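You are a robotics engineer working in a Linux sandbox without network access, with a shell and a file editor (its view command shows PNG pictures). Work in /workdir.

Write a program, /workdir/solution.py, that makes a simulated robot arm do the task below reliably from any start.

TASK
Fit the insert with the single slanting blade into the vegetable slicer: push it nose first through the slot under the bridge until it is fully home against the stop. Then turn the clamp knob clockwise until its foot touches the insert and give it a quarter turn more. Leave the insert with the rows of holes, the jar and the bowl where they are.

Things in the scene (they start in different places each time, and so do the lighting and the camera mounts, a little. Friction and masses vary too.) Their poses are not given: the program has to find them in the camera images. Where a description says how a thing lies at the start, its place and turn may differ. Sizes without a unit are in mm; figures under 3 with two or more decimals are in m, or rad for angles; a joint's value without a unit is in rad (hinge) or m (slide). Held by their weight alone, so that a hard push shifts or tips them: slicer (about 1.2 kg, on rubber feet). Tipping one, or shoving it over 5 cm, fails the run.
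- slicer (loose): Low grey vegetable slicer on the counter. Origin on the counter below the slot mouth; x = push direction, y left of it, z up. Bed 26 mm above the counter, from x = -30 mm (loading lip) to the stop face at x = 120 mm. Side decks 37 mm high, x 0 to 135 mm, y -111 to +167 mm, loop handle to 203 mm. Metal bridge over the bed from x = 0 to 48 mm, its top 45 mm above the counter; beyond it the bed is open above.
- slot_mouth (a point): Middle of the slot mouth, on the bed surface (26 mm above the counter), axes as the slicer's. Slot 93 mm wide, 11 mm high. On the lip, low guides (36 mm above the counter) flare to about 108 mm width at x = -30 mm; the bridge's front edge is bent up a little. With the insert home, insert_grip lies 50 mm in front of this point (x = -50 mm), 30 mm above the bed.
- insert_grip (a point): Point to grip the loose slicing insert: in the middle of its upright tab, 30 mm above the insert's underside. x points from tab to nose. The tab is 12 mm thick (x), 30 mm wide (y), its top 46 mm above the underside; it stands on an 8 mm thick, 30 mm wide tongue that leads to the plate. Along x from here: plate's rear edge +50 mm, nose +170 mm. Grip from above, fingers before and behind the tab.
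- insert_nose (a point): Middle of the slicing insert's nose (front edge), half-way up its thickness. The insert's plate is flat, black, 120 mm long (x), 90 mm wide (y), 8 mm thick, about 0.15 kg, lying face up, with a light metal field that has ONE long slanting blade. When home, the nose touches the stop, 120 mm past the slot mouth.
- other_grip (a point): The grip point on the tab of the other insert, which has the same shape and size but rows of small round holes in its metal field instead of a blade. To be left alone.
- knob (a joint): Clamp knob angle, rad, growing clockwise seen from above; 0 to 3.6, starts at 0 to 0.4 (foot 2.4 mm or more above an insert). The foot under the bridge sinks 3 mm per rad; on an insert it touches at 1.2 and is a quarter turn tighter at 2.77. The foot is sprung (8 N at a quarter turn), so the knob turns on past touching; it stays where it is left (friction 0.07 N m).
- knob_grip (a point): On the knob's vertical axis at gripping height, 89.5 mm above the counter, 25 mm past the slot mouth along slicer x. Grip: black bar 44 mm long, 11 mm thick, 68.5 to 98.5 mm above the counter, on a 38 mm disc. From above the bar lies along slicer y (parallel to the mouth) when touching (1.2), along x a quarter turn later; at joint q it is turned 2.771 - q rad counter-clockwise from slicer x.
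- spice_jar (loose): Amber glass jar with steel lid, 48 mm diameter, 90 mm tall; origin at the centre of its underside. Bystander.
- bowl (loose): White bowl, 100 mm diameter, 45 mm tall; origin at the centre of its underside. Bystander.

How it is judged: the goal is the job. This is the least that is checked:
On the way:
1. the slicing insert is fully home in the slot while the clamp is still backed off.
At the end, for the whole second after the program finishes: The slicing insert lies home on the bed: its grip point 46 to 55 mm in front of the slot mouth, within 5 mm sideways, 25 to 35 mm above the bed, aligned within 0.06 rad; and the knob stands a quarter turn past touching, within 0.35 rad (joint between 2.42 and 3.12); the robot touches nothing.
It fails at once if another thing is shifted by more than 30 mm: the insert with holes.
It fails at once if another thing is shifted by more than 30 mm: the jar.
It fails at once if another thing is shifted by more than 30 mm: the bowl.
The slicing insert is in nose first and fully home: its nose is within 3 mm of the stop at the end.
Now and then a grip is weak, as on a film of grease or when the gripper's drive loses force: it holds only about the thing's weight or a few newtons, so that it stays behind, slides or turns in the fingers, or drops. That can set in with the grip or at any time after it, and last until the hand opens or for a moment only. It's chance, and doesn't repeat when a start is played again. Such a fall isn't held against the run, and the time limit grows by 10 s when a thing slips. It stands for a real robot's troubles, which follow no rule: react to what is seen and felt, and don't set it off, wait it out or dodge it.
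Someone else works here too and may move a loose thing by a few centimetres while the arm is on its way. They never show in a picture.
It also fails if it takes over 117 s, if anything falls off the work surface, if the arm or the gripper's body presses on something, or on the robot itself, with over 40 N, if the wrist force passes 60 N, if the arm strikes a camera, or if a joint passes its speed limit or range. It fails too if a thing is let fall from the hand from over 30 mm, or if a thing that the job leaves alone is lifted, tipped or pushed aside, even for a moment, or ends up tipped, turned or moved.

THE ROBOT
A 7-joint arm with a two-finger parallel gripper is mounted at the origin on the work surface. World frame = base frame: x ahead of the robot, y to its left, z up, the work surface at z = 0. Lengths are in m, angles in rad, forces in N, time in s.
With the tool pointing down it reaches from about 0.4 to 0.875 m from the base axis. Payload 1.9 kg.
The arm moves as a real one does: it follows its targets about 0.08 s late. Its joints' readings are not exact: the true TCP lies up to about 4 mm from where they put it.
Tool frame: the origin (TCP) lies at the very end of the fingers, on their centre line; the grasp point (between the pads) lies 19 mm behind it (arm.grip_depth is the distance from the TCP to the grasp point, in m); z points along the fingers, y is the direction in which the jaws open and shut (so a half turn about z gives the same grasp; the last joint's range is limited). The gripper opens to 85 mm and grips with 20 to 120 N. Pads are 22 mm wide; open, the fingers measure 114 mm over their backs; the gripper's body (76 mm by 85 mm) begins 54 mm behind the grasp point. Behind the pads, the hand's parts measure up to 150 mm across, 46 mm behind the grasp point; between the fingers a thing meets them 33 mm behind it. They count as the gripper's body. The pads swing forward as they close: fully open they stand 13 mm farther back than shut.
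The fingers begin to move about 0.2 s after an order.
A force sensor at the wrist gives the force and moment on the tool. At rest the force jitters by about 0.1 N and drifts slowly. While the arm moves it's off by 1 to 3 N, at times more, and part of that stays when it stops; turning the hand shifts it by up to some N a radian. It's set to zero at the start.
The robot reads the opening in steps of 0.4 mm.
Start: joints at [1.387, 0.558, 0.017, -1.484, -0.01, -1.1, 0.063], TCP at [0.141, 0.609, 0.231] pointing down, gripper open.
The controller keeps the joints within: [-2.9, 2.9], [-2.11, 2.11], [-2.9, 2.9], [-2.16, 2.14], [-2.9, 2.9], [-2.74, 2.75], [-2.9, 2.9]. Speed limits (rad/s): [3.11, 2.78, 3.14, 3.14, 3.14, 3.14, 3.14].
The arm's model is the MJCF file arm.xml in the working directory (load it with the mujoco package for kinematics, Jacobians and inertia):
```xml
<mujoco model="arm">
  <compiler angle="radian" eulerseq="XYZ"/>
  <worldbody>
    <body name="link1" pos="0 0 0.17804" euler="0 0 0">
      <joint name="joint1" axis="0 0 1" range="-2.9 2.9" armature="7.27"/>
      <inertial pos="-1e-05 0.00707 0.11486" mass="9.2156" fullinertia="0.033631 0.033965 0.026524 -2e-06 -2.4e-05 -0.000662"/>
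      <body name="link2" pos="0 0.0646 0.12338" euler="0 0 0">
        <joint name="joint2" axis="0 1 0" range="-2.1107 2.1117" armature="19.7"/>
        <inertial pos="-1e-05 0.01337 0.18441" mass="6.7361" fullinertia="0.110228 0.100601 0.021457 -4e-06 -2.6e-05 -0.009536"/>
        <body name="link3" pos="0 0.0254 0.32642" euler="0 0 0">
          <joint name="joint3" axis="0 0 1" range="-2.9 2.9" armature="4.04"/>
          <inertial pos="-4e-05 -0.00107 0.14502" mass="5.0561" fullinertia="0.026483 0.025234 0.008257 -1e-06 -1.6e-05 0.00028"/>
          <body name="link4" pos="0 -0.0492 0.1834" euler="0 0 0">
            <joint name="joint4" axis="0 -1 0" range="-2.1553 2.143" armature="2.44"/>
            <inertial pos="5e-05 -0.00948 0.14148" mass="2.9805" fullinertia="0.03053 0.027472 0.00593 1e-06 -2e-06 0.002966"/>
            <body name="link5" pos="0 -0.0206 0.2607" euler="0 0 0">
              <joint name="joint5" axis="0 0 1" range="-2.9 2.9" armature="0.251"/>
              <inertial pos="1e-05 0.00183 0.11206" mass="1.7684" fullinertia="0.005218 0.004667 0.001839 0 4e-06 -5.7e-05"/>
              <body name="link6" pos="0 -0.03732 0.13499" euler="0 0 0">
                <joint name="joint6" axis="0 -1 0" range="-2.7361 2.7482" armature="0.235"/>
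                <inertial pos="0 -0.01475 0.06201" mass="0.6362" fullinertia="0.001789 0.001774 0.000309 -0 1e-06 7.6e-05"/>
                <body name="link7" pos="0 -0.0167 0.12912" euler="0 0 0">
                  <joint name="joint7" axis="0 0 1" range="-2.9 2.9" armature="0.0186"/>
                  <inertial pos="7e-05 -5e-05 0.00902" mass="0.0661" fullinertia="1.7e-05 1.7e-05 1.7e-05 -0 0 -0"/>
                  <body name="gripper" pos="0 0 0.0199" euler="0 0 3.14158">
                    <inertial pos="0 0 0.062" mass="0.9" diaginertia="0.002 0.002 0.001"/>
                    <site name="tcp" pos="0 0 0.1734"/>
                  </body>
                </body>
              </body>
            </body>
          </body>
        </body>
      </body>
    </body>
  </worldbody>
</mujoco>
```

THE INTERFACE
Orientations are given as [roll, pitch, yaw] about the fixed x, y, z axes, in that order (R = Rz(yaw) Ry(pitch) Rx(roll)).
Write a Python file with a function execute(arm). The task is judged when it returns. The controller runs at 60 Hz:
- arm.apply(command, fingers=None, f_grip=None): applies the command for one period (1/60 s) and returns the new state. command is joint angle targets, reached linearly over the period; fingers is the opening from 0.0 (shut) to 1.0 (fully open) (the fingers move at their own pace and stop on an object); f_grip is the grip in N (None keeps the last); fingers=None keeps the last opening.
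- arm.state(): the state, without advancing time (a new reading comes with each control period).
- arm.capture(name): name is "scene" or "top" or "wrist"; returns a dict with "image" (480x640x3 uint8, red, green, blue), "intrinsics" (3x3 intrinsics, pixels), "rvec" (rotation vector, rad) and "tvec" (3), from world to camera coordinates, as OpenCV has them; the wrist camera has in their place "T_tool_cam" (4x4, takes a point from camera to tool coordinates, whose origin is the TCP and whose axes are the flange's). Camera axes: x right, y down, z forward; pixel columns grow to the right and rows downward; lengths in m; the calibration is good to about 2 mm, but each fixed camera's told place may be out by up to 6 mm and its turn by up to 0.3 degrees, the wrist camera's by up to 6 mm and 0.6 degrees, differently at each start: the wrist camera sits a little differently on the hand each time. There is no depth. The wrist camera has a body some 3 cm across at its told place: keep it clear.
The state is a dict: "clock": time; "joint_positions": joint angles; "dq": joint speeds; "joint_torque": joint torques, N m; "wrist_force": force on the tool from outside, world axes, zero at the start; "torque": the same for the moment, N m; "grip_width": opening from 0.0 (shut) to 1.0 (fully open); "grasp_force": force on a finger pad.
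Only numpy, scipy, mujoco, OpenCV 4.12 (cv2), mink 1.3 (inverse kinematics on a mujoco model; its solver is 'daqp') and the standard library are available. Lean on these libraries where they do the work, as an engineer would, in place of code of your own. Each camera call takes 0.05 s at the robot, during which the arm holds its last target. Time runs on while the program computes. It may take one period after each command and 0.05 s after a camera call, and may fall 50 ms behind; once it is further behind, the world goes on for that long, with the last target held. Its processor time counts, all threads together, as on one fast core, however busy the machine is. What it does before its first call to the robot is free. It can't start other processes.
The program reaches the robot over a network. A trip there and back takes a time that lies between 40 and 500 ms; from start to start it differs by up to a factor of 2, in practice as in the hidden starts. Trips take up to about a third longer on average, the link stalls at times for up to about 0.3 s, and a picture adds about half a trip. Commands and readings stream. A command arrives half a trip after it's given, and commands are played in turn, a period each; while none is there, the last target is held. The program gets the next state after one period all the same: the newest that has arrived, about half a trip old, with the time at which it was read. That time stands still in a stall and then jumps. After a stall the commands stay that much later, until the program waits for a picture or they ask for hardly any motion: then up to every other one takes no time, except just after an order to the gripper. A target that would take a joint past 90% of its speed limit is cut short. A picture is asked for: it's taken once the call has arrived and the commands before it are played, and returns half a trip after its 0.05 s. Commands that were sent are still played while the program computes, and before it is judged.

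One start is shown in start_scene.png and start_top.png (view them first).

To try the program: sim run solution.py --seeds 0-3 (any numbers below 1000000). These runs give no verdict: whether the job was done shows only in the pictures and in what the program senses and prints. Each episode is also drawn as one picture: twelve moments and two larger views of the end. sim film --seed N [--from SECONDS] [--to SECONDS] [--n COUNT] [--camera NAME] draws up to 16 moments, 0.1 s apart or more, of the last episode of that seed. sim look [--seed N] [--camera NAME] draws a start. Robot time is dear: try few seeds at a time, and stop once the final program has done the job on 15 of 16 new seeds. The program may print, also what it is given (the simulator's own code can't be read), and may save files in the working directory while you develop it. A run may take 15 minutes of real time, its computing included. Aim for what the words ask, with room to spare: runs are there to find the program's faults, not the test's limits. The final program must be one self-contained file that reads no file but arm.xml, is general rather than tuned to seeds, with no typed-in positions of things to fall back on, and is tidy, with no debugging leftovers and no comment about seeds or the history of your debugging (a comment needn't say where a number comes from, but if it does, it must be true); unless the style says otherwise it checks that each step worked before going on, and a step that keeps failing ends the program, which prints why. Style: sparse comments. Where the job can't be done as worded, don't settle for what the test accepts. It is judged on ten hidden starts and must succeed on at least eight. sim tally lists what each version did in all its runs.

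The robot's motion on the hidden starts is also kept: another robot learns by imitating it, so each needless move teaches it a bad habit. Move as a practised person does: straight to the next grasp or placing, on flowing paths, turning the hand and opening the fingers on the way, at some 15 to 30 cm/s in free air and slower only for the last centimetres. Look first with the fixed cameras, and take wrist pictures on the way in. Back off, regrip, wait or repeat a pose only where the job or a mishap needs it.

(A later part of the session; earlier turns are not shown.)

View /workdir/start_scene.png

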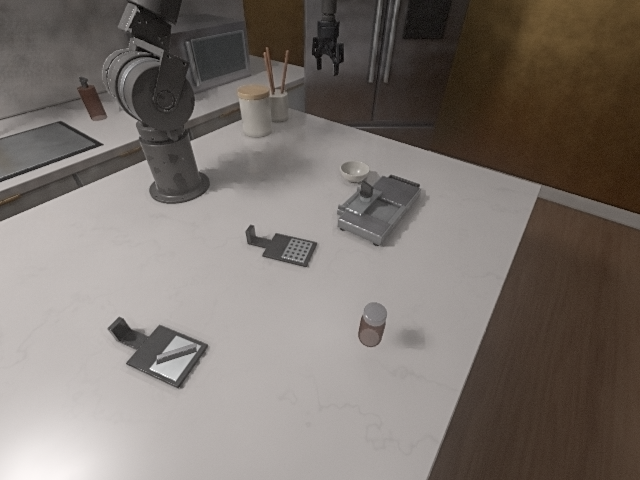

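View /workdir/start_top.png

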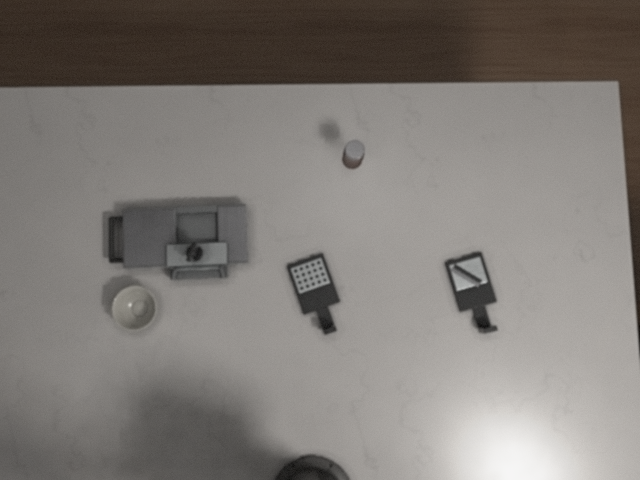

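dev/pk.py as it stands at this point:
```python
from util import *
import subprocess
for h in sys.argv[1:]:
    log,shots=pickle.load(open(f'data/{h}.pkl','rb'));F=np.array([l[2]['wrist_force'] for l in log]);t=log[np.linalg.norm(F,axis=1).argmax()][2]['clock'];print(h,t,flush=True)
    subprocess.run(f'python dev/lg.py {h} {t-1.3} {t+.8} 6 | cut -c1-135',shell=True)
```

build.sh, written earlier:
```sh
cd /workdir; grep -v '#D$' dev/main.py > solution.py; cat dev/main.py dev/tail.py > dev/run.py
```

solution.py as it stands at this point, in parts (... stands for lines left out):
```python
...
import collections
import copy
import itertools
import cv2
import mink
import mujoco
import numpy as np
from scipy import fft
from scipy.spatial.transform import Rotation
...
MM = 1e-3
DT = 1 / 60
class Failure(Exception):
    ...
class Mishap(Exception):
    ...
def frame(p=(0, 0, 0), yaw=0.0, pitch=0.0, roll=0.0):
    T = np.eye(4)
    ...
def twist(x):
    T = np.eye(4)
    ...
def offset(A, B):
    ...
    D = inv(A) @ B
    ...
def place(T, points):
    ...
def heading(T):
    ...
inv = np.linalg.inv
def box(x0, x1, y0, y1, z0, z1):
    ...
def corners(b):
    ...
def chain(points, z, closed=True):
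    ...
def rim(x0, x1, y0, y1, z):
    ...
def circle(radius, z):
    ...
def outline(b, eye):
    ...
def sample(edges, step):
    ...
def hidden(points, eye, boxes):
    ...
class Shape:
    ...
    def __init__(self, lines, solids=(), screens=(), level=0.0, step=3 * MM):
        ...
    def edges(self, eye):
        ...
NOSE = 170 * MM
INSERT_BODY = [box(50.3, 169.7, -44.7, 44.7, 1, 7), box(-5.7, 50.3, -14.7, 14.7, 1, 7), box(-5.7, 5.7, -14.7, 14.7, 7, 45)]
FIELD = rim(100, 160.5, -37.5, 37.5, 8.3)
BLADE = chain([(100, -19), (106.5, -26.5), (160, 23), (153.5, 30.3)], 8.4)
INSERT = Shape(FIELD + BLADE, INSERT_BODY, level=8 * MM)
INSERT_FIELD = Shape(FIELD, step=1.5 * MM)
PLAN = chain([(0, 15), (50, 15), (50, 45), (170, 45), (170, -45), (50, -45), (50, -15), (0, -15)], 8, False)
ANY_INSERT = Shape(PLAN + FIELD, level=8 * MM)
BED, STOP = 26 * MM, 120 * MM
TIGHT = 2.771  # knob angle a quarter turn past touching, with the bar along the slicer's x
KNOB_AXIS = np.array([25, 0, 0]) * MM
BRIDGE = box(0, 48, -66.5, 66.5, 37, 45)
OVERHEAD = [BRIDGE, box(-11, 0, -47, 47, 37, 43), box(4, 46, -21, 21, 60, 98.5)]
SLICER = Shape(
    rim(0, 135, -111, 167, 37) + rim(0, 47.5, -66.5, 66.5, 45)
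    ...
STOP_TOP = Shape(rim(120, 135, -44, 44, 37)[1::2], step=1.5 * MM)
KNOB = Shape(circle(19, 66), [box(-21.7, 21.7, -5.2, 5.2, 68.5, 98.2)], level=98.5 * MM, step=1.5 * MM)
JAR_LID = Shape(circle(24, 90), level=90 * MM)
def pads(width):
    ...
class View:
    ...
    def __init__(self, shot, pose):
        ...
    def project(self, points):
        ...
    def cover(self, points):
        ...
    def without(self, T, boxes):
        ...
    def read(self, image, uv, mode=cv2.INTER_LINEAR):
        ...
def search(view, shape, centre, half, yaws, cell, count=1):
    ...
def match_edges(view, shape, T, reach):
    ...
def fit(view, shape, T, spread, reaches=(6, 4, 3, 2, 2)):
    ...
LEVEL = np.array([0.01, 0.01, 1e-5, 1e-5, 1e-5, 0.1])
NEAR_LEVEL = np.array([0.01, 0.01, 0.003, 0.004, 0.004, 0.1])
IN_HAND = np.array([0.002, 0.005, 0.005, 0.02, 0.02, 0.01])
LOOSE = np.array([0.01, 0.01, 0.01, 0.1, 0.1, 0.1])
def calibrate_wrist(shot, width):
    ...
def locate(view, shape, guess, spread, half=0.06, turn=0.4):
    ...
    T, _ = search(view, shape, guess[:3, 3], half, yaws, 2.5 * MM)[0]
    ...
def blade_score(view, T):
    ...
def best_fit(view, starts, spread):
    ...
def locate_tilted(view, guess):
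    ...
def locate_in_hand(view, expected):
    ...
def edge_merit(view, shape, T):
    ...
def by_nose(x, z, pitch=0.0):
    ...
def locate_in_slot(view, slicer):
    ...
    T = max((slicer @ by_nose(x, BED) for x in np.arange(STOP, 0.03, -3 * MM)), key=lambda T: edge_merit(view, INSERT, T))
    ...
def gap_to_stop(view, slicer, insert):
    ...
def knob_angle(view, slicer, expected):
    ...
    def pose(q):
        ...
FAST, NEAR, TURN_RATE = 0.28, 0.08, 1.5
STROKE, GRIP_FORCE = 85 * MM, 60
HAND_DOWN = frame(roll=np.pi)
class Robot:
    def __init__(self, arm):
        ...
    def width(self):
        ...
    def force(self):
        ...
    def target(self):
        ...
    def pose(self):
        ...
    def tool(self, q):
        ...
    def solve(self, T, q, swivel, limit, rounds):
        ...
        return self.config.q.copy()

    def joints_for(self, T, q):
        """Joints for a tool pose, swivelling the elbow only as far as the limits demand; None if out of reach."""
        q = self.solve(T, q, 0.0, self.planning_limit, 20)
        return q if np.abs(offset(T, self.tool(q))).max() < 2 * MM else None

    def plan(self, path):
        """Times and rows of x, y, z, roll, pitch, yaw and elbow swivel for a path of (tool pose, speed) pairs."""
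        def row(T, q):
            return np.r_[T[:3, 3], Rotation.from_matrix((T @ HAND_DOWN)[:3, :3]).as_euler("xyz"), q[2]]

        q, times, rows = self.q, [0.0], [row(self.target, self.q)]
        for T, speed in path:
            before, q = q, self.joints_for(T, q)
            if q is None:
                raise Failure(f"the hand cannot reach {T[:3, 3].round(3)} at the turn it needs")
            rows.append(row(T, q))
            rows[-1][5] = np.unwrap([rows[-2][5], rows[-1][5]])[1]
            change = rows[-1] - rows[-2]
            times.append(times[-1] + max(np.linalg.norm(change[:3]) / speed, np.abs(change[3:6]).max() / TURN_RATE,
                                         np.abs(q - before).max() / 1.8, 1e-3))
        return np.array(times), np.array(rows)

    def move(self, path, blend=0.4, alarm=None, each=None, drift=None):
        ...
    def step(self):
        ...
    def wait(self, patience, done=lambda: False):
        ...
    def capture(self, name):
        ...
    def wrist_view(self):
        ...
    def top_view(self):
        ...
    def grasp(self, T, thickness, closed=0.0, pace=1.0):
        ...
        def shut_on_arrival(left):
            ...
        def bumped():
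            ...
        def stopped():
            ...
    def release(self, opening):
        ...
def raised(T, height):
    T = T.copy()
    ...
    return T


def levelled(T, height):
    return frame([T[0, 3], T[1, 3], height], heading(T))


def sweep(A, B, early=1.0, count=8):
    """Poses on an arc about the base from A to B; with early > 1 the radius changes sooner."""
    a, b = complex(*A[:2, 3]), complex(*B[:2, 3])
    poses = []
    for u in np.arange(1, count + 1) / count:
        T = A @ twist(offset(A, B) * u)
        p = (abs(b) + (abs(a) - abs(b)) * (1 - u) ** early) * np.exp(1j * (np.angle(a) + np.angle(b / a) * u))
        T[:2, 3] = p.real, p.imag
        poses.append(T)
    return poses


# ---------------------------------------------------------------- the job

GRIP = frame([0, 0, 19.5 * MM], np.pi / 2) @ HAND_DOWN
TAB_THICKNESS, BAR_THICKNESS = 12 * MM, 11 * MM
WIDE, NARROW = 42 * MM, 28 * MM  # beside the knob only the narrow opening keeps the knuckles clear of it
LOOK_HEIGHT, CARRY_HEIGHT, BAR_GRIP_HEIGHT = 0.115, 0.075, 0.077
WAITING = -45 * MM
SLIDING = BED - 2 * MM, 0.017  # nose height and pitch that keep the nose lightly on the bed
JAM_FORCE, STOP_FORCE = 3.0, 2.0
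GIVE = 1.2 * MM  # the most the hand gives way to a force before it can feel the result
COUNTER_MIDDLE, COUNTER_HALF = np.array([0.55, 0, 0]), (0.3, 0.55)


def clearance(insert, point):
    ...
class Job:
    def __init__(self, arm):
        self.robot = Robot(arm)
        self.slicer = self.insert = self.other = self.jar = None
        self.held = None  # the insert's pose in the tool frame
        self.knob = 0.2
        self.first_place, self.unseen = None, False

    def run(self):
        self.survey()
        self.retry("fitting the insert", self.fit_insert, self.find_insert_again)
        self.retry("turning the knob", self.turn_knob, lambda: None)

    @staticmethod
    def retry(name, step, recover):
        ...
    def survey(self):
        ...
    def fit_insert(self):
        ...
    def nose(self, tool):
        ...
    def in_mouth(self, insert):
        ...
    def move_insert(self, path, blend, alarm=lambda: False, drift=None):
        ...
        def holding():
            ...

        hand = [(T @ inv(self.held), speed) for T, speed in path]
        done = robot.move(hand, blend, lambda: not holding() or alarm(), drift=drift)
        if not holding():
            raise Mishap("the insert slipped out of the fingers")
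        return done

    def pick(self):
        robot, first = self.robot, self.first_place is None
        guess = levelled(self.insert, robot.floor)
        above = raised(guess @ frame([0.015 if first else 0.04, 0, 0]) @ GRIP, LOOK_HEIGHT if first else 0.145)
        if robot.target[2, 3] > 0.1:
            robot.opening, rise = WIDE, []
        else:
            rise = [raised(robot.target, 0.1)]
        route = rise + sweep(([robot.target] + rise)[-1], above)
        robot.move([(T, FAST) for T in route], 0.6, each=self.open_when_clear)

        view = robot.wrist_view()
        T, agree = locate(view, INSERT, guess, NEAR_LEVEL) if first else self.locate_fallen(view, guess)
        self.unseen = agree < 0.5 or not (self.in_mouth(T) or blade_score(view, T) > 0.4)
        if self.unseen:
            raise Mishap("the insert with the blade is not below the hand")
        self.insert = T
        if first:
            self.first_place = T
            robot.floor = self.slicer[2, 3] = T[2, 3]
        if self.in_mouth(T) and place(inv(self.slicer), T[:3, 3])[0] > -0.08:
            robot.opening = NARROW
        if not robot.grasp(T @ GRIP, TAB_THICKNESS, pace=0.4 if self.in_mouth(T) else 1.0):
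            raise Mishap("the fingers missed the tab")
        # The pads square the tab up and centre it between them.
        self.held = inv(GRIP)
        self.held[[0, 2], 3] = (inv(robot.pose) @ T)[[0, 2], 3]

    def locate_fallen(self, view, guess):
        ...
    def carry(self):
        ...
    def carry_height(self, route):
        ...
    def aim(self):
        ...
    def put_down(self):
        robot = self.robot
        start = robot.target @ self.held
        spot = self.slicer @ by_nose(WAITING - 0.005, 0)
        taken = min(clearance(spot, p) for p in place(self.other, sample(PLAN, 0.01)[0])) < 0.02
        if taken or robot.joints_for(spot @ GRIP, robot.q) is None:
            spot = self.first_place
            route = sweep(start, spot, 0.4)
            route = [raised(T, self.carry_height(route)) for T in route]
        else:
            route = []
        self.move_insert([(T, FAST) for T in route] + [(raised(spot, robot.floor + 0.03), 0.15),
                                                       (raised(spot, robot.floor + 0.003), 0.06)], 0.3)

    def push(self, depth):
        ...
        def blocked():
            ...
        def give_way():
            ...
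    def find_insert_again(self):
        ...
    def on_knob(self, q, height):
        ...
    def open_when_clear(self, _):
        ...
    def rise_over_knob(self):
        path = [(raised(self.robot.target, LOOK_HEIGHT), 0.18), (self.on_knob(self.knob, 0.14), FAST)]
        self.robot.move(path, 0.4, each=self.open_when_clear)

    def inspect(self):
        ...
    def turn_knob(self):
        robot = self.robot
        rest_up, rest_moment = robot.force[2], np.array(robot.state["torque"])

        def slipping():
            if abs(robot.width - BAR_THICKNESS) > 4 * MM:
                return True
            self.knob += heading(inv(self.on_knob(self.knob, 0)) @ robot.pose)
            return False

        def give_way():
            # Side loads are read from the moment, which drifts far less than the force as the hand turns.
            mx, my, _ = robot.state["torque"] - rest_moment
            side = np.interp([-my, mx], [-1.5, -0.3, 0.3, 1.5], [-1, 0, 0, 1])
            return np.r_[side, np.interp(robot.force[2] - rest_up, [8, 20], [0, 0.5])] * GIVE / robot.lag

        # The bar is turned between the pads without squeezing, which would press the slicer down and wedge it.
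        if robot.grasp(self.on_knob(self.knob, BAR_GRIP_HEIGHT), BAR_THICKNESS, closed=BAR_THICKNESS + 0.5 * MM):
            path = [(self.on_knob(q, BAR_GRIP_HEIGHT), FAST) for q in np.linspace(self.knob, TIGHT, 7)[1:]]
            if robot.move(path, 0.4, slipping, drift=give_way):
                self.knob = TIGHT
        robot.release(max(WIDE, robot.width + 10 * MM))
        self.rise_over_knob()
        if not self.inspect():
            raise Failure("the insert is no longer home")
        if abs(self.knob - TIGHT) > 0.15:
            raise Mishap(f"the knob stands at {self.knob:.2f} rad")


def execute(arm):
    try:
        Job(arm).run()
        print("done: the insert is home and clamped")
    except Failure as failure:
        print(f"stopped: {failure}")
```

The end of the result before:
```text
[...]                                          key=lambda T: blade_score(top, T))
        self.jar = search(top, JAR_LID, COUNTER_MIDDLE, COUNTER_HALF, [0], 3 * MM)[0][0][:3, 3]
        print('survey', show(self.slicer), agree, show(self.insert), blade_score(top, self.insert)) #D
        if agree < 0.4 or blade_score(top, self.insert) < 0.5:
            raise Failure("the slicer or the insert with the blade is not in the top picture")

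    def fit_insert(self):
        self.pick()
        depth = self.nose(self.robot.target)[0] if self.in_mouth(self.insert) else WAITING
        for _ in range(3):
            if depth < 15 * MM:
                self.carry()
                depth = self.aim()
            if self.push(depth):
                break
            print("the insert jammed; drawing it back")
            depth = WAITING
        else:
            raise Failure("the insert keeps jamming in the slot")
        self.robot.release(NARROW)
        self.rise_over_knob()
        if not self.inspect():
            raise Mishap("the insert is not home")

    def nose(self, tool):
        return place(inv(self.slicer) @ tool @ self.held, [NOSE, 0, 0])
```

```bash
cd /workdir/dev && cat > /tmp/m.py <<'E'
import sys,os
sys.path.insert(0,'/workdir/dev');os.chdir('/workdir')
from main import *
class A:
    def __init__(s): s.q=np.array([1.387,.558,.017,-1.484,-.01,-1.1,.063]);s.Q=[]
    def state(s): return dict(joint_positions=s.q,clock=len(s.Q)/60,grip_width=.14,wrist_force=np.zeros(3),grasp_force=0)
    def apply(s,q,**k): s.q=q.copy();s.Q.append(s.q);return s.state()
r=Robot(A());print(show(r.target@HAND_DOWN))
for rad in (.36,.38,.39,.40,.42,.45,.5):
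  for az,yaw in ((-.54,.186),(-.54,-.3),(-.54,.6),(-.2,.186),(-.8,.5),(-.8,.7)):
    I=frame([rad*np.cos(az),rad*np.sin(az),0],yaw);out=[]
    for g in (GRIP,GRIP@frame(yaw=np.pi)):
        q=r.q.copy();q[0]=az;q[6]=-2 if g is GRIP else 1
        q=r.solve(raised(I@g,.115),q,0,r.planning_limit,30)
        q=r.joints_for(I@g,q)
        out.append(None if q is None else q.round(2))
    print(rad,az,yaw,*out)
E
python /tmp/m.py; ls /workdir/data | wc -l
```

```text
[ 140.7  608.9  231.3    0.1    0.3 1343. ]
0.36 -0.54 0.186 None [ 0.11  1.03 -0.95 -2.1   1.29 -0.81 -0.31]
0.36 -0.54 -0.3 None [ 0.11  1.03 -0.95 -2.1   1.29 -0.81  0.17]
0.36 -0.54 0.6 None [ 0.11  1.03 -0.95 -2.1   1.29 -0.81 -0.73]
0.36 -0.2 0.186 None [ 0.45  1.03 -0.95 -2.1   1.29 -0.81  0.03]
0.36 -0.8 0.5 None [-0.15  1.03 -0.95 -2.1   1.29 -0.81 -0.89]
0.36 -0.8 0.7 None [-0.15  1.03 -0.95 -2.1   1.29 -0.81 -1.09]
0.38 -0.54 0.186 None [-0.04  0.82 -0.64 -2.1   0.98 -0.56 -0.03]
0.38 -0.54 -0.3 [-0.04  0.82 -0.64 -2.1   0.98 -0.56 -2.69] [-0.04  0.82 -0.64 -2.1   0.98 -0.56  0.45]
0.38 -0.54 0.6 None [-0.04  0.82 -0.64 -2.1   0.98 -0.56 -0.45]
0.38 -0.2 0.186 [ 0.3   0.82 -0.64 -2.1   0.98 -0.56 -2.83] [ 0.3   0.82 -0.64 -2.1   0.98 -0.56  0.31]
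0.38 -0.8 0.5 None [-0.3   0.82 -0.64 -2.1   0.98 -0.56 -0.61]
0.38 -0.8 0.7 None [-0.3   0.82 -0.64 -2.1   0.98 -0.56 -0.81]
0.39 -0.54 0.186 None [-0.1   0.78 -0.53 -2.1   0.85 -0.5   0.1 ]
0.39 -0.54 -0.3 [-0.1   0.78 -0.53 -2.1   0.85 -0.5  -2.56] [-0.1   0.78 -0.53 -2.1   0.85 -0.5   0.59]
0.39 -0.54 0.6 None [-0.1   0.78 -0.53 -2.1   0.85 -0.5  -0.31]
0.39 -0.2 0.186 [ 0.24  0.78 -0.53 -2.1   0.85 -0.5  -2.7 ] [ 0.24  0.78 -0.53 -2.1   0.85 -0.5   0.44]
0.39 -0.8 0.5 None [-0.36  0.78 -0.53 -2.1   0.85 -0.5  -0.47]
0.39 -0.8 0.7 None [-0.36  0.78 -0.53 -2.1   0.85 -0.5  -0.67]
0.4 -0.54 0.186 None [-0.16  0.74 -0.44 -2.1   0.72 -0.46  0.23]
0.4 -0.54 -0.3 [-0.16  0.74 -0.44 -2.1   0.72 -0.46 -2.43] [-0.16  0.74 -0.44 -2.1   0.72 -0.46  0.71]
0.4 -0.54 0.6 None [-0.16  0.74 -0.44 -2.1   0.72 -0.46 -0.19]
0.4 -0.2 0.186 [ 0.18  0.74 -0.44 -2.1   0.72 -0.46 -2.58] [ 0.18  0.74 -0.44 -2.1   0.72 -0.46  0.57]
0.4 -0.8 0.5 None [-0.42  0.74 -0.44 -2.1   0.72 -0.46 -0.35]
0.4 -0.8 0.7 None [-0.42  0.74 -0.44 -2.1   0.72 -0.46 -0.55]
0.42 -0.54 0.186 [-0.26  0.7  -0.29 -2.1   0.47 -0.41 -2.68] [-0.26  0.7  -0.29 -2.1   0.47 -0.41  0.46]
0.42 -0.54 -0.3 [-0.26  0.7  -0.29 -2.1   0.47 -0.41 -2.19] [-0.26  0.7  -0.29 -2.1   0.47 -0.41  0.95]
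0.42 -0.54 0.6 None [-0.26  0.7  -0.29 -2.1   0.47 -0.41  0.05]
0.42 -0.2 0.186 [ 0.08  0.7  -0.29 -2.1   0.47 -0.41 -2.34] [ 0.08  0.7  -0.29 -2.1   0.47 -0.41  0.8 ]
0.42 -0.8 0.5 None [-0.52  0.7  -0.29 -2.1   0.47 -0.41 -0.11]
0.42 -0.8 0.7 None [-0.52  0.7  -0.29 -2.1   0.47 -0.41 -0.31]
0.45 -0.54 0.186 [-0.4   0.66 -0.08 -2.1   0.14 -0.39 -2.35] [-0.4   0.66 -0.08 -2.1   0.14 -0.39  0.79]
0.45 -0.54 -0.3 [-0.4   0.66 -0.08 -2.1   0.14 -0.39 -1.87] [-0.4   0.66 -0.08 -2.1   0.14 -0.39  1.28]
0.45 -0.54 0.6 [-0.4   0.66 -0.08 -2.1   0.14 -0.39 -2.77] [-0.4   0.66 -0.08 -2.1   0.14 -0.39  0.38]
0.45 -0.2 0.186 [-0.06  0.66 -0.08 -2.1   0.14 -0.39 -2.01] [-0.06  0.66 -0.08 -2.1   0.14 -0.39  1.13]
0.45 -0.8 0.5 None [-0.66  0.66 -0.08 -2.1   0.14 -0.39  0.22]
0.45 -0.8 0.7 None [-0.66  0.66 -0.08 -2.1   0.14 -0.39  0.02]
0.5 -0.54 0.186 [-0.47  0.69  0.   -1.99 -0.   -0.46 -2.23] [-0.47  0.69  0.   -1.99 -0.   -0.46  0.91]
0.5 -0.54 -0.3 [-0.47  0.69  0.   -1.99 -0.   -0.46 -1.74] [-0.47  0.69  0.   -1.99 -0.   -0.46  1.4 ]
0.5 -0.54 0.6 [-0.47  0.69  0.   -1.99 -0.   -0.46 -2.64] [-0.47  0.69  0.   -1.99 -0.   -0.46  0.5 ]
0.5 -0.2 0.186 [-0.13  0.69  0.   -1.99 -0.   -0.46 -1.89] [-0.13  0.69  0.   -1.99 -0.   -0.46  1.25]
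0.5 -0.8 0.5 [-0.73  0.69  0.   -1.99 -0.   -0.46 -2.8 ] [-0.73  0.69  0.   -1.99 -0.   -0.46  0.34]
0.5 -0.8 0.7 [-0.82  0.66  0.12 -2.04 -0.17 -0.45 -2.84] [-0.73  0.69  0.   -1.99 -0.   -0.46  0.14]
32
```

```bash
cd /workdir/dev && cat > /tmp/m2.py <<'E'
exec(open('/tmp/m.py').read().split('for rad')[0])
for rad in (.36,.38,.39,.40,.42,.45,.5,.6):
  for az,yaw in ((-.54,.186),(-.8,.7),(-.2,-.6)):
    I=frame([rad*np.cos(az),rad*np.sin(az),0],yaw);out=[]
    for sw in (.6,.9):
        q=r.q.copy();q[0]=az-.5;q[6]=-1;q[2]=1
        q=r.solve(raised(I@GRIP,.115),q,sw,r.planning_limit,30)
        q=r.solve(I@GRIP,q,sw,r.planning_limit,30)
        out.append(q.round(2) if np.abs(offset(I@GRIP,r.tool(q))).max()<2e-3 else None)
    print(rad,az,yaw,*out)
E
python /tmp/m2.py; cat util.py | head -40
```

```text
[ 140.7  608.9  231.3    0.1    0.3 1343. ]
0.36 -0.54 0.186 None None
0.36 -0.8 0.7 None None
0.36 -0.2 -0.6 [ 0.45  1.03 -0.95 -2.1   1.29 -0.81 -2.33] [ 0.45  1.03 -0.95 -2.1   1.29 -0.81 -2.33]
0.38 -0.54 0.186 None None
0.38 -0.8 0.7 None None
0.38 -0.2 -0.6 [ 0.3   0.82 -0.64 -2.1   0.98 -0.56 -2.05] [ 0.3   0.82 -0.64 -2.1   0.98 -0.56 -2.05]
0.39 -0.54 0.186 None None
0.39 -0.8 0.7 None None
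0.39 -0.2 -0.6 [ 0.24  0.78 -0.53 -2.1   0.85 -0.5  -1.92] [ 0.24  0.78 -0.53 -2.1   0.85 -0.5  -1.92]
0.4 -0.54 0.186 None None
0.4 -0.8 0.7 None None
0.4 -0.2 -0.6 [ 0.18  0.74 -0.44 -2.1   0.72 -0.46 -1.79] [ 0.18  0.74 -0.44 -2.1   0.72 -0.46 -1.79]
0.42 -0.54 0.186 [-0.26  0.7  -0.29 -2.1   0.47 -0.41 -2.68] [-0.26  0.7  -0.29 -2.1   0.47 -0.41 -2.68]
0.42 -0.8 0.7 None None
0.42 -0.2 -0.6 [ 0.08  0.7  -0.29 -2.1   0.47 -0.41 -1.55] [ 0.08  0.7  -0.29 -2.1   0.47 -0.41 -1.55]
0.45 -0.54 0.186 [-0.4   0.66 -0.08 -2.1   0.14 -0.39 -2.35] [-0.4   0.66 -0.08 -2.1   0.14 -0.39 -2.35]
0.45 -0.8 0.7 None None
0.45 -0.2 -0.6 [-0.06  0.66 -0.08 -2.1   0.14 -0.39 -1.23] [-0.06  0.66 -0.08 -2.1   0.14 -0.39 -1.23]
0.5 -0.54 0.186 [-0.68  0.64  0.28 -2.1  -0.38 -0.45 -1.87] [-0.68  0.64  0.28 -2.1  -0.38 -0.45 -1.87]
0.5 -0.8 0.7 [-0.94  0.64  0.28 -2.1  -0.38 -0.45 -2.64] [-0.94  0.64  0.28 -2.1  -0.38 -0.45 -2.64]
0.5 -0.2 -0.6 [-0.34  0.64  0.28 -2.1  -0.38 -0.45 -0.74] [-0.34  0.64  0.28 -2.1  -0.38 -0.45 -0.74]
0.6 -0.54 0.186 [-0.91  0.75  0.6  -1.9  -0.65 -0.69 -1.67] [-1.11  0.81  0.9  -1.97 -0.89 -0.82 -1.45]
0.6 -0.8 0.7 [-1.17  0.75  0.6  -1.9  -0.65 -0.69 -2.44] [-1.37  0.81  0.9  -1.97 -0.89 -0.82 -2.22]
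0.6 -0.2 -0.6 [-0.57  0.75  0.6  -1.9  -0.65 -0.69 -0.54] [-0.77  0.81  0.9  -1.97 -0.89 -0.82 -0.32]
import sys,pickle,time,glob
sys.path.insert(0,'/workdir/dev');sys.path.insert(0,'/workdir')
import numpy as np,cv2,mujoco
np.set_printoptions(precision=4,suppress=True,linewidth=160)
_m=mujoco.MjModel.from_xml_path('arm.xml');_D=mujoco.MjData(_m)
def fk(q):
    _D.qpos[:]=q;mujoco.mj_kinematics(_m,_D);T=np.eye(4);T[:3,:3]=_D.site_xmat.reshape(3,3);T[:3,3]=_D.site_xpos[0];return T
def campose(c):
    T=np.eye(4);T[:3,:3]=cv2.Rodrigues(np.array(c['rvec']))[0];T[:3,3]=c['tvec'];return np.linalg.inv(T)
def draw(view,items,f=2,crop=False):
    im=cv2.resize((255*(np.dstack([view.grey**2]*3))**.7).astype('u1')*np.where(view.free[...,None],1,.6),None,fx=f,fy=f,interpolation=cv2.INTER_CUBIC).clip(0,255).astype('u1')
    al=[]
    for sh,T in items:
        p,_=sh.edges((np.linalg.inv(T)@view.pose)[:3,3]);uv=(view.project(p@T[:3,:3].T+T[:3,3])+.5)*f-.5;al.append(uv)
        for u in uv: cv2.circle(im,tuple((u*8).round().astype(int)),6,(255,0,0),-1,cv2.LINE_AA,3)
    return np.ascontiguousarray(im[:,:,::-1])
def show(T): 
    from scipy.spatial.transform import Rotation
    return np.r_[T[:3,3]*1e3,Rotation.from_matrix(T[:3,:3]).as_euler('xyz')*1e3].round(1)
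def replay(mod,path):
    log,shots=pickle.load(open(path,'rb'))
    class A:
        def __init__(s,i): s.i=i
        def state(s): return shots[s.i][2]
        def capture(s,n): return shots[s.i][1]
        def apply(s,*a,**k): return s.state()
    M,_=mod.calibrate_wrist(shots[1][1],85)
    def V(i):
        r=mod.Robot(A(i));r.mount=M;v=r.top_view() if shots[i][0]=="top" else r.wrist_view();v.tool=r.pose;return v
    return log,shots,V
```

```bash
cd /workdir && cp dev/main.py dev/main_v15.py && python - <<'E'
p='dev/main.py';s=open(p).read()
def rep(a,b,n=1):
    global s
    assert s.count(a)==n,(a,s.count(a))
    s=s.replace(a,b)
rep('''def sweep(A, B, early=1.0, count=8):
    """Poses on an arc about the base from A to B; with early > 1 the radius changes sooner."""
    a, b = complex(*A[:2, 3]), complex(*B[:2, 3])
    poses = []
    for u in np.arange(1, count + 1) / count:
        T = A @ twist(offset(A, B) * u)
        p = (abs(b) + (abs(a) - abs(b)) * (1 - u) ** early) * np.exp(1j * (np.angle(a) + np.angle(b / a) * u))
        T[:2, 3] = p.real, p.imag
        poses.append(T)
    return poses
''','''def bearing(T):
    return np.arctan2(T[1, 3], T[0, 3])


def wrist_angle(T):
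    """Roughly the last joint's angle for a hand that points down; a swivel of the elbow makes up for the overhang."""
    return (bearing(T) - heading(T) + 3.5) % (2 * np.pi) - 3.5


def sweep(A, B, early=1.0, count=8):
    """Poses on an arc about the base from A to B, turning the way the wrist can; early > 1 changes the radius sooner."""
    swing, (a, b) = bearing(B) - bearing(A), np.hypot(*np.c_[A[:2, 3], B[:2, 3]])
    turn = swing + wrist_angle(A) - wrist_angle(B)
    tilt = offset(A, frame(yaw=-turn) @ B) * [0, 0, 0, 1, 1, 1]
    poses = []
    for u in np.arange(1, count + 1) / count:
        T = frame(yaw=turn * u) @ A @ twist(tilt * u)
        radius, angle = b + (a - b) * (1 - u) ** early, bearing(A) + swing * u
        T[:3, 3] = radius * np.cos(angle), radius * np.sin(angle), A[2, 3] + (B[2, 3] - A[2, 3]) * u
        poses.append(T)
    return poses
''')
rep('''    def plan(self, path):
''','''    def reaches(self, T):
        return self.joints_for(T, np.r_[bearing(T), self.q[1:6], np.clip(wrist_angle(T), -2.8, 2.8)]) is not None

    def plan(self, path):
''')
rep('''        self.held = None  # the insert's pose in the tool frame
''','''        self.grip = GRIP  # the tool's pose in the insert's frame, as planned
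        self.held = None  # the insert's pose in the tool frame, as measured
''')
rep('''    def pick(self):
        robot, first = self.robot, self.first_place is None
        guess = levelled(self.insert, robot.floor)
        above = raised(guess @ frame([0.015 if first else 0.04, 0, 0]) @ GRIP, LOOK_HEIGHT if first else 0.145)
        if robot.target[2, 3] > 0.1:
            robot.opening, rise = WIDE, []
        else:
            rise = [raised(robot.target, 0.1)]
        route = rise + sweep(([robot.target] + rise)[-1], above)
        robot.move([(T, FAST) for T in route], 0.6, each=self.open_when_clear)
''','''    def choose_grip(self, insert, margin):
        """Turn the hand half round if the wrist would run out of range, allowing for a shove towards the base."""
        shoved = frame(-margin * 0.04 * insert[:3, 3] / np.linalg.norm(insert[:3, 3])) @ insert @ frame(yaw=margin * 0.1)
        self.grip = max(self.grip, self.grip @ frame(yaw=np.pi),
                        key=lambda grip: sum(self.robot.reaches(T @ grip) for T in (insert, shoved)))
        print('grip', heading(self.grip)) #D

    def pick(self):
        robot, first = self.robot, self.first_place is None
        guess = levelled(self.insert, robot.floor)
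        self.choose_grip(guess, margin=float(first))
        above = raised(guess @ frame([0.015 if first else 0.04, 0, 0]) @ self.grip, LOOK_HEIGHT if first else 0.145)
        clear = raised(robot.target, 0.1)
        if robot.target[2, 3] > 0.1:
            robot.opening = WIDE
        robot.move([(T, FAST) for T in [clear] + sweep(clear, above)], 0.6, each=self.open_when_clear)
''')
rep('''        if self.in_mouth(T) and place(inv(self.slicer), T[:3, 3])[0] > -0.08:
''','''        if not robot.reaches(T @ self.grip):
            raise Mishap("the tab is out of reach with the hand this way round")
        if self.in_mouth(T) and place(inv(self.slicer), T[:3, 3])[0] > -0.08:
''')
rep('robot.grasp(T @ GRIP,','robot.grasp(T @ self.grip,')
rep('self.held = inv(GRIP)','self.held = inv(self.grip)')
rep('if taken or robot.joints_for(spot @ GRIP, robot.q) is None:','if taken or not robot.reaches(spot @ self.grip):')
rep('''        path = [(raised(self.robot.target, LOOK_HEIGHT), 0.18), (self.on_knob(self.knob, 0.14), FAST)]
''','''        clear = raised(self.robot.target, LOOK_HEIGHT)
        path = [(clear, 0.18)] + [(T, FAST) for T in sweep(clear, self.on_knob(self.knob, 0.14), count=4)]
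''')
rep('''        print('gap', gap_to_stop(view, self.slicer, T) * 1e3) #D
        return gap_to_stop(view, self.slicer, T) < 2 * MM
''','''        self.gap = gap_to_stop(view, self.slicer, T)
        print('gap', self.gap * 1e3) #D
        return self.gap < 2 * MM
''')
rep('''        self.knob = 0.2
''','''        self.knob, self.gap = 0.2, None
''')
rep('''        self.retry("turning the knob", self.turn_knob, lambda: None)
''','''        self.retry("turning the knob", self.turn_knob, lambda: None)
        print(f"done: the nose is {self.gap / MM:.1f} mm from the stop and the knob stands at {self.knob:.2f} rad")
''')
rep('''        print("done: the insert is home and clamped")
''','')
open(p,'w').write(s)
E
cat > dev/feas.py <<'E'
from util import *
import main
from main import *
rng=np.random.default_rng(int(sys.argv[2]))
class A:
    def __init__(s): s.q=np.array([1.387,.558,.017,-1.484,-.01,-1.1,.063]);s.Q=[]
    def state(s): return dict(joint_positions=s.q,clock=len(s.Q)/60,grip_width=.14,wrist_force=np.zeros(3),grasp_force=0)
    def apply(s,q,**k): s.q=q.copy();s.Q.append(s.q);return s.state()
main.print=lambda *a: None
res=[]
for n in range(int(sys.argv[1])):
    while 1:
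        sx,sy=rng.uniform(.5,.73),rng.uniform(.02,.33)
        if .545<np.hypot(sx,sy)<.73: break
    while 1:
        ix,iy=rng.uniform(.33,.56),rng.uniform(-.43,-.01)
        if .40<np.hypot(ix,iy)<.62 and iy<sy-.2: break
    a=A();j=Job(a);r=j.robot;j.slicer=frame([sx,sy,0],rng.uniform(-.08,.5));I=frame([ix,iy,0],rng.uniform(-.55,.7));j.jar=np.array([rng.uniform(.69,.8),rng.uniform(-.15,-.03),0])
    st='view'
    try:
        j.choose_grip(I,1.);j.held=inv(j.grip)
        r.move([(T,FAST) for T in [r.target]+sweep(r.target,raised(I@frame([.015,0,0])@j.grip,.115))],.6);st='grasp'
        d=rng.uniform(0,6.3);I=frame([.035*np.cos(d),.035*np.sin(d),0])@I@frame(yaw=rng.uniform(-.1,.1))
        if not r.reaches(I@j.grip):
            print('rechoose');j.choose_grip(I,0.);j.held=inv(j.grip);r.move([(T,FAST) for T in [r.target]+sweep(r.target,raised(I@frame([.04,0,0])@j.grip,.145))],.6)
        r.move([(I@j.grip@frame([0,0,-.045]),.18),(I@j.grip,.15)],.3);st='carry';j.carry();st='push';j.push(WAITING);st='knob';j.rise_over_knob()
        r.move([(j.on_knob(0,.077),.15)]);r.move([(j.on_knob(q,.077),FAST) for q in np.linspace(0,TIGHT,7)[1:]]);j.knob=TIGHT;j.rise_over_knob()
        Q=np.array(a.Q);res.append(np.r_[np.abs(np.diff(Q,axis=0)).max()*60,np.abs(np.diff(Q,2,axis=0)).max()*3600,Q[:,2].min(),Q[:,2].max(),Q[:,6].max(),Q[:,6].min(),len(Q)/60,heading(j.grip)<0])
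    except Failure as e: print(st,show(j.slicer)[[0,1,5]],show(I)[[0,1,5]],heading(j.grip))
res=np.array(res);print(len(res),res.min(0),res.max(0),res.mean(0),sep='\n')
E
sh dev/build.sh; python dev/feas.py 200 0
```

```text
200
[ 1.5   7.17 -0.91  0.02  0.06 -2.85 16.33  0.  ]
[ 2.    9.96 -0.    0.42  2.42 -2.17 21.72  1.  ]
[ 1.54  7.45 -0.23  0.06  0.44 -2.65 18.43  0.16]
```

```bash
cd /workdir && python - <<'E'
p='dev/main.py';s=open(p).read()
def rep(a,b,n=1):
    global s
    assert s.count(a)==n,(a,s.count(a))
    s=s.replace(a,b)
rep("np.linspace(self.knob, TIGHT, 7)[1:]]","np.linspace(self.knob, TIGHT + BAR_PLAY, 7)[1:]]")
rep("WAITING = -45 * MM\n","BAR_PLAY = 0.04  # how far the knob's bar lags behind the pads\nWAITING = -45 * MM\n")
rep('''print(f"done: the nose is {self.gap / MM:.1f} mm from the stop and the knob stands at {self.knob:.2f} rad")''','''print(f"done: measured gap to the stop {self.gap / MM:.1f} mm, knob at {self.knob:.2f} rad")''')
open(p,'w').write(s)
E
sh dev/build.sh; sim run dev/run.py --seeds 27
```

```text
seed 27: ran (24.95 s, 0.42 s of it while the program computed)
  peaks (forces smoothed over 0.04 s; joint_speed as a share of its limit): {'wrist_N': 25.75, 'joint_speed': 0.5}; upsets: ['slice_insert was moved 32 mm at 3.9 s']
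  printed:
    calib 0.9845360824742269 0.302075
    survey [526.  144.8  -0.   -0.    0.  115.5] 0.8741258741258742 [ 372.6 -227.5   -0.    -0.     0.   167.7] 0.9479734787645586
    grip -1.5707963267948968
    insert [ 343.3 -204.8   -1.5   -0.7    0.5  188.9] 0.9779179810725552 0.955107334359642 moved [-25.14  27.28  -1.49  -0.68   0.51  21.25]
    closed 0.011112704918032786 7.025 [    0.      0.     19.4 -3141.6     0.  -1570.8]
    carry over []
    slicer [525.8 144.6  -0.   -0.    0.  116.3] 0.8741258741258742 9.6917
    in hand [ 0.67 -1.62  0.26 -8.55  1.34 -0.48] 0.8288770053475936
    top [  3.09  -8.43   0.     0.    -0.   -15.41] 0.9831460674157303
    pushed 119.29807557790767 [-3.12  0.82  6.25] 0.8279940420128731 nose [119.29  -0.69  22.95] 13.8583
       knob 0.30000000000000143 [ -0.33   0.77  -0.    -0.    -0.   -40.48] 0.7976878612716763
    inspect [522.3 154.5  -3.8  -0.5   3.7 118.3] 0.8478260869565217 insert [-1.26 -1.4   0.    0.   -0.    7.34] 0.7969543147208121 knob 0.3404811475685069
    gap 0.38337452980991005
       knob 2.7710000000000012 [-1.2   0.3   0.   -0.   -0.   29.11] 0.96045197740113
    inspect [522.4 154.5  -1.2  -1.   -1.4 118.1] 0.8520408163265306 insert [-0.95 -1.25 -0.    0.    0.    7.9 ] 0.9272727272727272 knob 2.7418898022039513
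    gap 1.0188249033752372
    done: measured gap to the stop 1.0 mm, knob at 2.74 rad
    log 2046a7
seed 27 drawn, picture: /workdir/pics/film_35_27.png
1 run
```

View /workdir/pics/film_35_27.png

```bash
cd /workdir && python dev/pk.py r_2046a7; cat dev/lg.py
```

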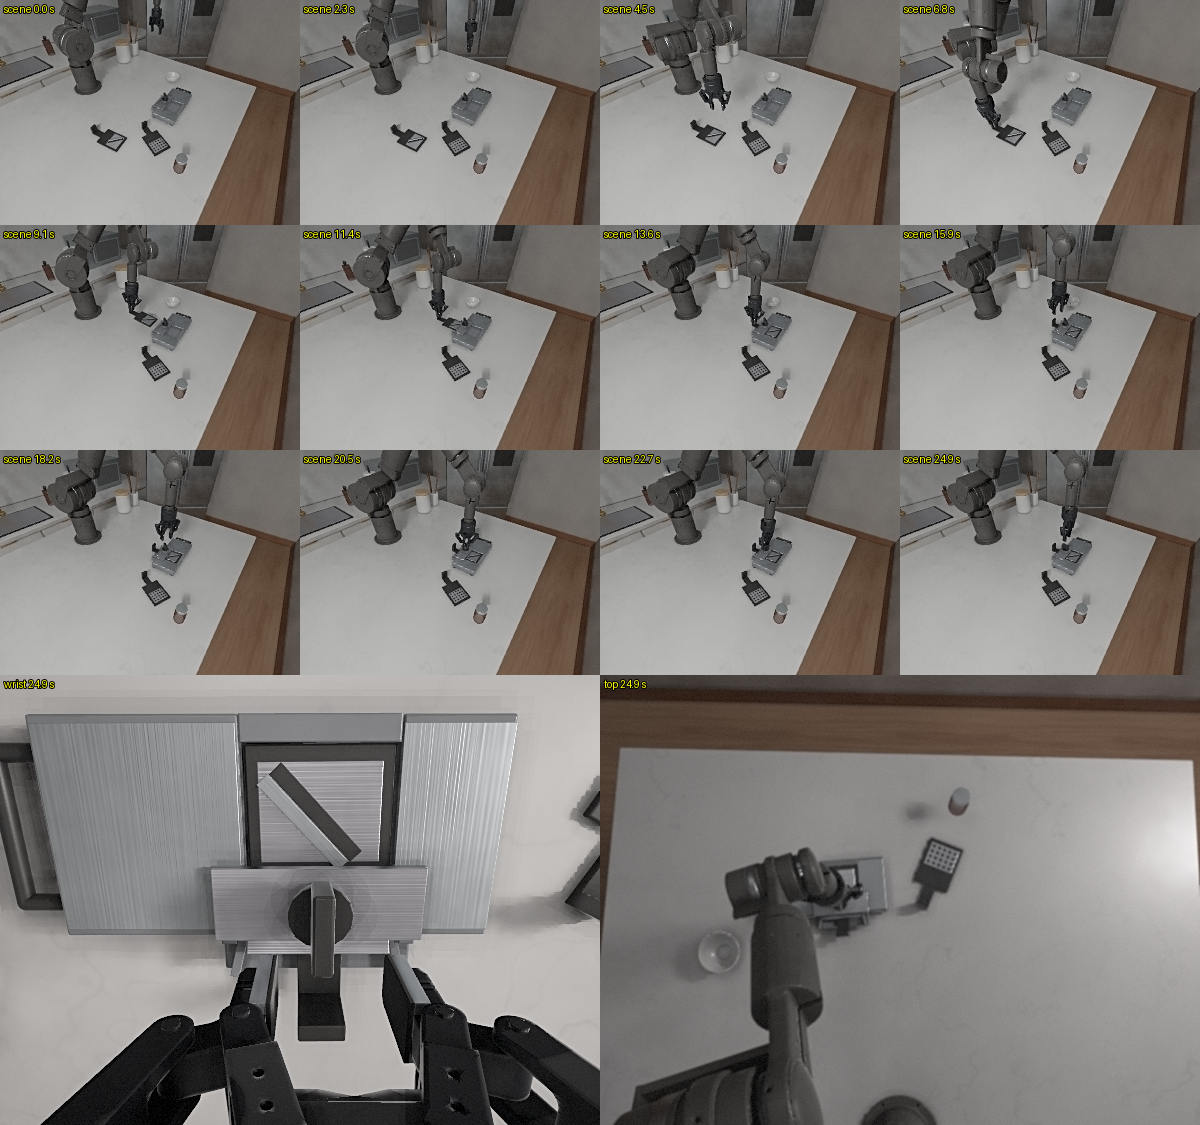

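```text
r_2046a7 6.975
5.71 cmd [ 373.5 -218.6   98.5] is [ 387.5 -225.2  115.2] yaw -1.40 F [-4.3  1.4  0.1] M [ 0.05  0.14 -0.03] f 0.49 w 42.2 g 0
5.81 cmd [ 362.3 -213.5   85.4] is [ 386.3 -225.8  114.2] yaw -1.41 F [-4.3  0.1  0.9] M [-0.    0.13 -0.02] f 0.49 w 42.2 g 0
5.91 cmd [ 351.5 -208.5   72.2] is [ 381.5 -223.4  108.2] yaw -1.40 F [-3.9  0.2  1.1] M [ 0.01  0.11 -0.03] f 0.49 w 42.2 g 0
6.01 cmd [ 344.6 -205.4   59.1] is [ 370.5 -218.9   96.2] yaw -1.40 F [-4.7  0.5  0.4] M [ 0.    0.17 -0.04] f 0.49 w 42.2 g 0
6.11 cmd [ 343.3 -204.8   46.2] is [ 358.5 -213.4   82.4] yaw -1.39 F [-5.   0.1  0.9] M [ 0.02  0.17 -0.02] f 0.49 w 42.2 g 0
6.21 cmd [ 343.3 -204.8   34.3] is [ 347.8 -208.8   68.8] yaw -1.39 F [-4.9  0.3 -0.4] M [ 0.05  0.19 -0.03] f 0.49 w 42.2 g 0
6.31 cmd [ 343.3 -204.8   25.2] is [ 341.7 -207.4   55.1] yaw -1.39 F [-4.4  1.   0.5] M [ 0.03  0.18 -0.03] f 0.49 w 42.2 g 0
6.41 cmd [ 343.3 -204.8   19.5] is [ 341.5 -205.7   41.9] yaw -1.39 F [-4.7  1.1 -0.6] M [ 0.06  0.13 -0.04] f 0.00 w 42.2 g 0
6.51 cmd [ 343.3 -204.8   18. ] is [ 341.4 -205.8   31.6] yaw -1.39 F [-5.   0.4 -0.4] M [ 0.03  0.16 -0.04] f 0.00 w 42.2 g 0
6.61 cmd [ 343.3 -204.8   18. ] is [ 340.5 -207.2   24. ] yaw -1.39 F [-4.9  0.9 -0.2] M [ 0.    0.16 -0.03] f 0.00 w 42.2 g 0
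6.71 cmd [ 343.3 -204.8   18. ] is [ 340.9 -206.1   19.1] yaw -1.39 F [-4.9  0.7 -0.6] M [ 0.03  0.16 -0.03] f 0.00 w 42.2 g 0
6.81 cmd [ 343.3 -204.8   18. ] is [ 341.7 -205.2   18. ] yaw -1.38 F [-4.6  0.7 -0.3] M [ 0.03  0.15 -0.03] f 0.00 w 29.9 g 0
6.91 cmd [ 343.3 -204.8   18. ] is [ 341.9 -205.    17.8] yaw -1.38 F [-4.1  1.   0.2] M [ 0.04  0.11 -0.03] f 0.00 w 14.9 g 0
7.01 cmd [ 343.3 -204.8   18. ] is [ 342.  -205.    17.9] yaw -1.38 F [-4.2  3.9 27.3] M [ 0.69 -0.39 -0.03] f 0.00 w 11.1 g 62
7.11 cmd [ 343.3 -204.8   18.3] is [ 342.  -205.    17.9] yaw -1.38 F [-4.1  3.8 25.8] M [ 0.63 -0.38 -0.03] f 0.00 w 11.1 g 62
7.21 cmd [ 343.3 -204.8   22.4] is [ 342.  -205.    17.9] yaw -1.38 F [-4.2  3.7 25.7] M [ 0.64 -0.38 -0.03] f 0.00 w 11.1 g 62
7.31 cmd [ 343.3 -204.5   35.3] is [ 342.  -205.    17.9] yaw -1.38 F [-4.2  3.6 25.7] M [ 0.64 -0.38 -0.02] f 0.00 w 11.1 g 62
7.41 cmd [ 343.7 -201.    55.9] is [ 342. -205.   18.] yaw -1.39 F [-5.5  1.5  0.9] M [ 0.23 -0.08  0.05] f 0.00 w 11.1 g 58
7.51 cmd [ 344.8 -189.4   75.8] is [ 341.8 -206.6   22.6] yaw -1.39 F [-4.6  0.9 -2. ] M [ 0.02  0.25 -0.04] f 0.00 w 11.1 g 58
7.61 cmd [ 346.6 -168.6   88.1] is [ 342.5 -205.4   36.8] yaw -1.40 F [-4.4  0.2 -1.8] M [-0.08  0.28 -0.04] f 0.00 w 11.1 g 58
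7.70 cmd [ 348.3 -142.3   93.2] is [ 345.4 -199.1   56.2] yaw -1.40 F [-4.9 -0.2 -1.3] M [-0.06  0.24 -0.03] f 0.00 w 11.1 g 58
from util import *
log,shots=pickle.load(open(f'''data/{sys.argv[1] if "_" in sys.argv[1] else "r_"+sys.argv[1]}.pkl''','rb'));t0,t1,st=float(sys.argv[2]),float(sys.argv[3]),int(sys.argv[4])
for q,f,s in log[::st]:
    if t0<=s['clock']<=t1:
        A,B=fk(q),fk(s['joint_positions']);print('%.2f'%s['clock'],'cmd',(A[:3,3]*1e3).round(1),'is',(B[:3,3]*1e3).round(1),'yaw %.2f'%np.arctan2(B[1,0],B[0,0]),'F',s['wrist_force'].round(1),'M',s['torque'].round(2),'f %.2f w %.1f g %.0f'%(f,s['grip_width']*85,s['grasp_force']))
```

```bash
cd /workdir && python - <<'E'
import ast,re,collections
s=open('solution.py').read();t=ast.parse(s)
names=[n.name for n in ast.walk(t) if isinstance(n,(ast.FunctionDef,ast.ClassDef))]+[n.id for n in ast.walk(t) if isinstance(n,ast.Name) and isinstance(n.ctx,ast.Store)]+[n.attr for n in ast.walk(t) if isinstance(n,ast.Attribute) and isinstance(n.ctx,ast.Store)]
print([n for n in set(names) if len(re.findall(r'\b'+n+r'\b',s))<2]); print(len(s.splitlines()),max(map(len,s.splitlines())))
E
grep -n "#\|print" solution.py; tail -8 solution.py; sim run solution.py --seeds 100-103
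```

```text
['execute']
912 124
27:# ---------------------------------------------------------------- frames
60:# ---------------------------------------------------------------- shapes (mm)
138:# The insert's frame lies on its underside, below the middle of the tab. Its boxes are drawn in for the rounded edges.
149:TIGHT = 2.771  # knob angle a quarter turn past touching, with the bar along the slicer's x
170:# ---------------------------------------------------------------- vision
382:# ---------------------------------------------------------------- motion
401:        self.floor = 0.0  # the counter's height according to the joint readings
583:# ---------------------------------------------------------------- the job
587:WIDE, NARROW = 42 * MM, 28 * MM  # beside the knob only the narrow opening keeps the knuckles clear of it
589:BAR_PLAY = 0.04  # how far the knob's bar lags behind the pads
591:SLIDING = BED - 2 * MM, 0.017  # nose height and pitch that keep the nose lightly on the bed
593:GIVE = 1.2 * MM  # the most the hand gives way to a force before it can feel the result
607:        self.grip = GRIP  # the tool's pose in the insert's frame, as planned
608:        self.held = None  # the insert's pose in the tool frame, as measured
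616:        print(f"done: measured gap to the stop {self.gap / MM:.1f} mm, knob at {self.knob:.2f} rad")
626:                print(f"{name}: {mishap}")
653:            print("the insert jammed; drawing it back")
715:        # The pads square the tab up and centre it between them.
744:        if -0.036 < x < 0.02 and abs(y) < 0.1 and z < 0.015:  # under the lip: draw it out before lifting
821:            # Lifting the bridge would take the weight off the slicer's feet, so the bed is the side to lean on.
827:        # Forces arrive late, so each speed is set by how far the slicer may be shoved before the arm can stop.
890:            # Side loads are read from the moment, which drifts far less than the force as the hand turns.
895:        # The bar is turned between the pads without squeezing, which would press the slicer down and wedge it.
912:        print(f"stopped: {failure}")
            raise Mishap(f"the knob stands at {self.knob:.2f} rad")


def execute(arm):
    try:
        Job(arm).run()
    except Failure as failure:
        print(f"stopped: {failure}")
seed 100: ran (23.99 s, 0.74 s of it while the program computed)
  peaks (forces smoothed over 0.04 s; joint_speed as a share of its limit): {'wrist_N': 17.21, 'joint_speed': 0.48}
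  printed:
    done: measured gap to the stop 0.8 mm, knob at 2.76 rad
seed 101: ran (22.82 s, 0.66 s of it while the program computed)
  peaks (forces smoothed over 0.04 s; joint_speed as a share of its limit): {'wrist_N': 13.27, 'joint_speed': 0.48}
  printed:
    done: measured gap to the stop 0.9 mm, knob at 2.76 rad
seed 102: ran (24.04 s, 0.74 s of it while the program computed)
  peaks (forces smoothed over 0.04 s; joint_speed as a share of its limit): {'wrist_N': 15.74, 'joint_speed': 0.48}; upsets: ['slice_insert was moved 26 mm at 4.9 s']
  printed:
    done: measured gap to the stop 0.7 mm, knob at 2.76 rad
seed 103: ran (22.33 s, 0.68 s of it while the program computed)
  peaks (forces smoothed over 0.04 s; joint_speed as a share of its limit): {'wrist_N': 17.72, 'joint_speed': 0.48}; upsets: ['slice_insert was moved 18 mm at 4.3 s']
  printed:
    done: measured gap to the stop 0.7 mm, knob at 2.74 rad
seed 100 drawn, picture: /workdir/pics/film_39_100.png
seed 101 drawn, picture: /workdir/pics/film_39_101.png
seed 102 drawn, picture: /workdir/pics/film_39_102.png
seed 103 drawn, picture: /workdir/pics/film_39_103.png
4 run
```

```bash
cd /workdir && sim run solution.py --seeds 104-107
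```

```text
seed 104: ran (21.55 s, 0.48 s of it while the program computed)
  peaks (forces smoothed over 0.04 s; joint_speed as a share of its limit): {'wrist_N': 13.96, 'joint_speed': 0.48}
  printed:
    done: measured gap to the stop 0.9 mm, knob at 2.78 rad
seed 105: ran (25.59 s, 0.53 s of it while the program computed)
  peaks (forces smoothed over 0.04 s; joint_speed as a share of its limit): {'wrist_N': 14.15, 'joint_speed': 0.47}; upsets: ['slice_insert was moved 29 mm at 5.2 s']
  printed:
    done: measured gap to the stop 0.8 mm, knob at 2.74 rad
seed 106: ran (22.67 s, 0.47 s of it while the program computed)
  peaks (forces smoothed over 0.04 s; joint_speed as a share of its limit): {'wrist_N': 17.03, 'joint_speed': 0.47}
  printed:
    done: measured gap to the stop 0.5 mm, knob at 2.75 rad
seed 107: ran (23.57 s, 0.61 s of it while the program computed)
  peaks (forces smoothed over 0.04 s; joint_speed as a share of its limit): {'wrist_N': 12.65, 'joint_speed': 0.47}
  printed:
    done: measured gap to the stop 1.0 mm, knob at 2.76 rad
seed 104 drawn, picture: /workdir/pics/film_43_104.png
seed 105 drawn, picture: /workdir/pics/film_43_105.png
seed 106 drawn, picture: /workdir/pics/film_43_106.png
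seed 107 drawn, picture: /workdir/pics/film_43_107.png
4 run
```

```bash
cd /workdir && sim run solution.py --seeds 108-111
```

```text
seed 108: ran (22.7 s, 0.62 s of it while the program computed)
  peaks (forces smoothed over 0.04 s; joint_speed as a share of its limit): {'wrist_N': 13.35, 'joint_speed': 0.47}; upsets: ['slice_insert was moved 27 mm at 4.4 s']
  printed:
    done: measured gap to the stop 0.3 mm, knob at 2.75 rad
seed 109: ran (21.33 s, 0.6 s of it while the program computed)
  peaks (forces smoothed over 0.04 s; joint_speed as a share of its limit): {'wrist_N': 21.73, 'joint_speed': 0.48}
  printed:
    done: measured gap to the stop 0.3 mm, knob at 2.73 rad
seed 110: ran (20.62 s, 0.6 s of it while the program computed)
  peaks (forces smoothed over 0.04 s; joint_speed as a share of its limit): {'wrist_N': 16.12, 'joint_speed': 0.47}
  printed:
    done: measured gap to the stop 0.7 mm, knob at 2.75 rad
seed 111: ran (24.62 s, 0.58 s of it while the program computed)
  peaks (forces smoothed over 0.04 s; joint_speed as a share of its limit): {'wrist_N': 16.41, 'joint_speed': 0.48}
  printed:
    done: measured gap to the stop 0.6 mm, knob at 2.76 rad
seed 108 drawn, picture: /workdir/pics/film_47_108.png
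seed 109 drawn, picture: /workdir/pics/film_47_109.png
seed 110 drawn, picture: /workdir/pics/film_47_110.png
seed 111 drawn, picture: /workdir/pics/film_47_111.png
4 run
```

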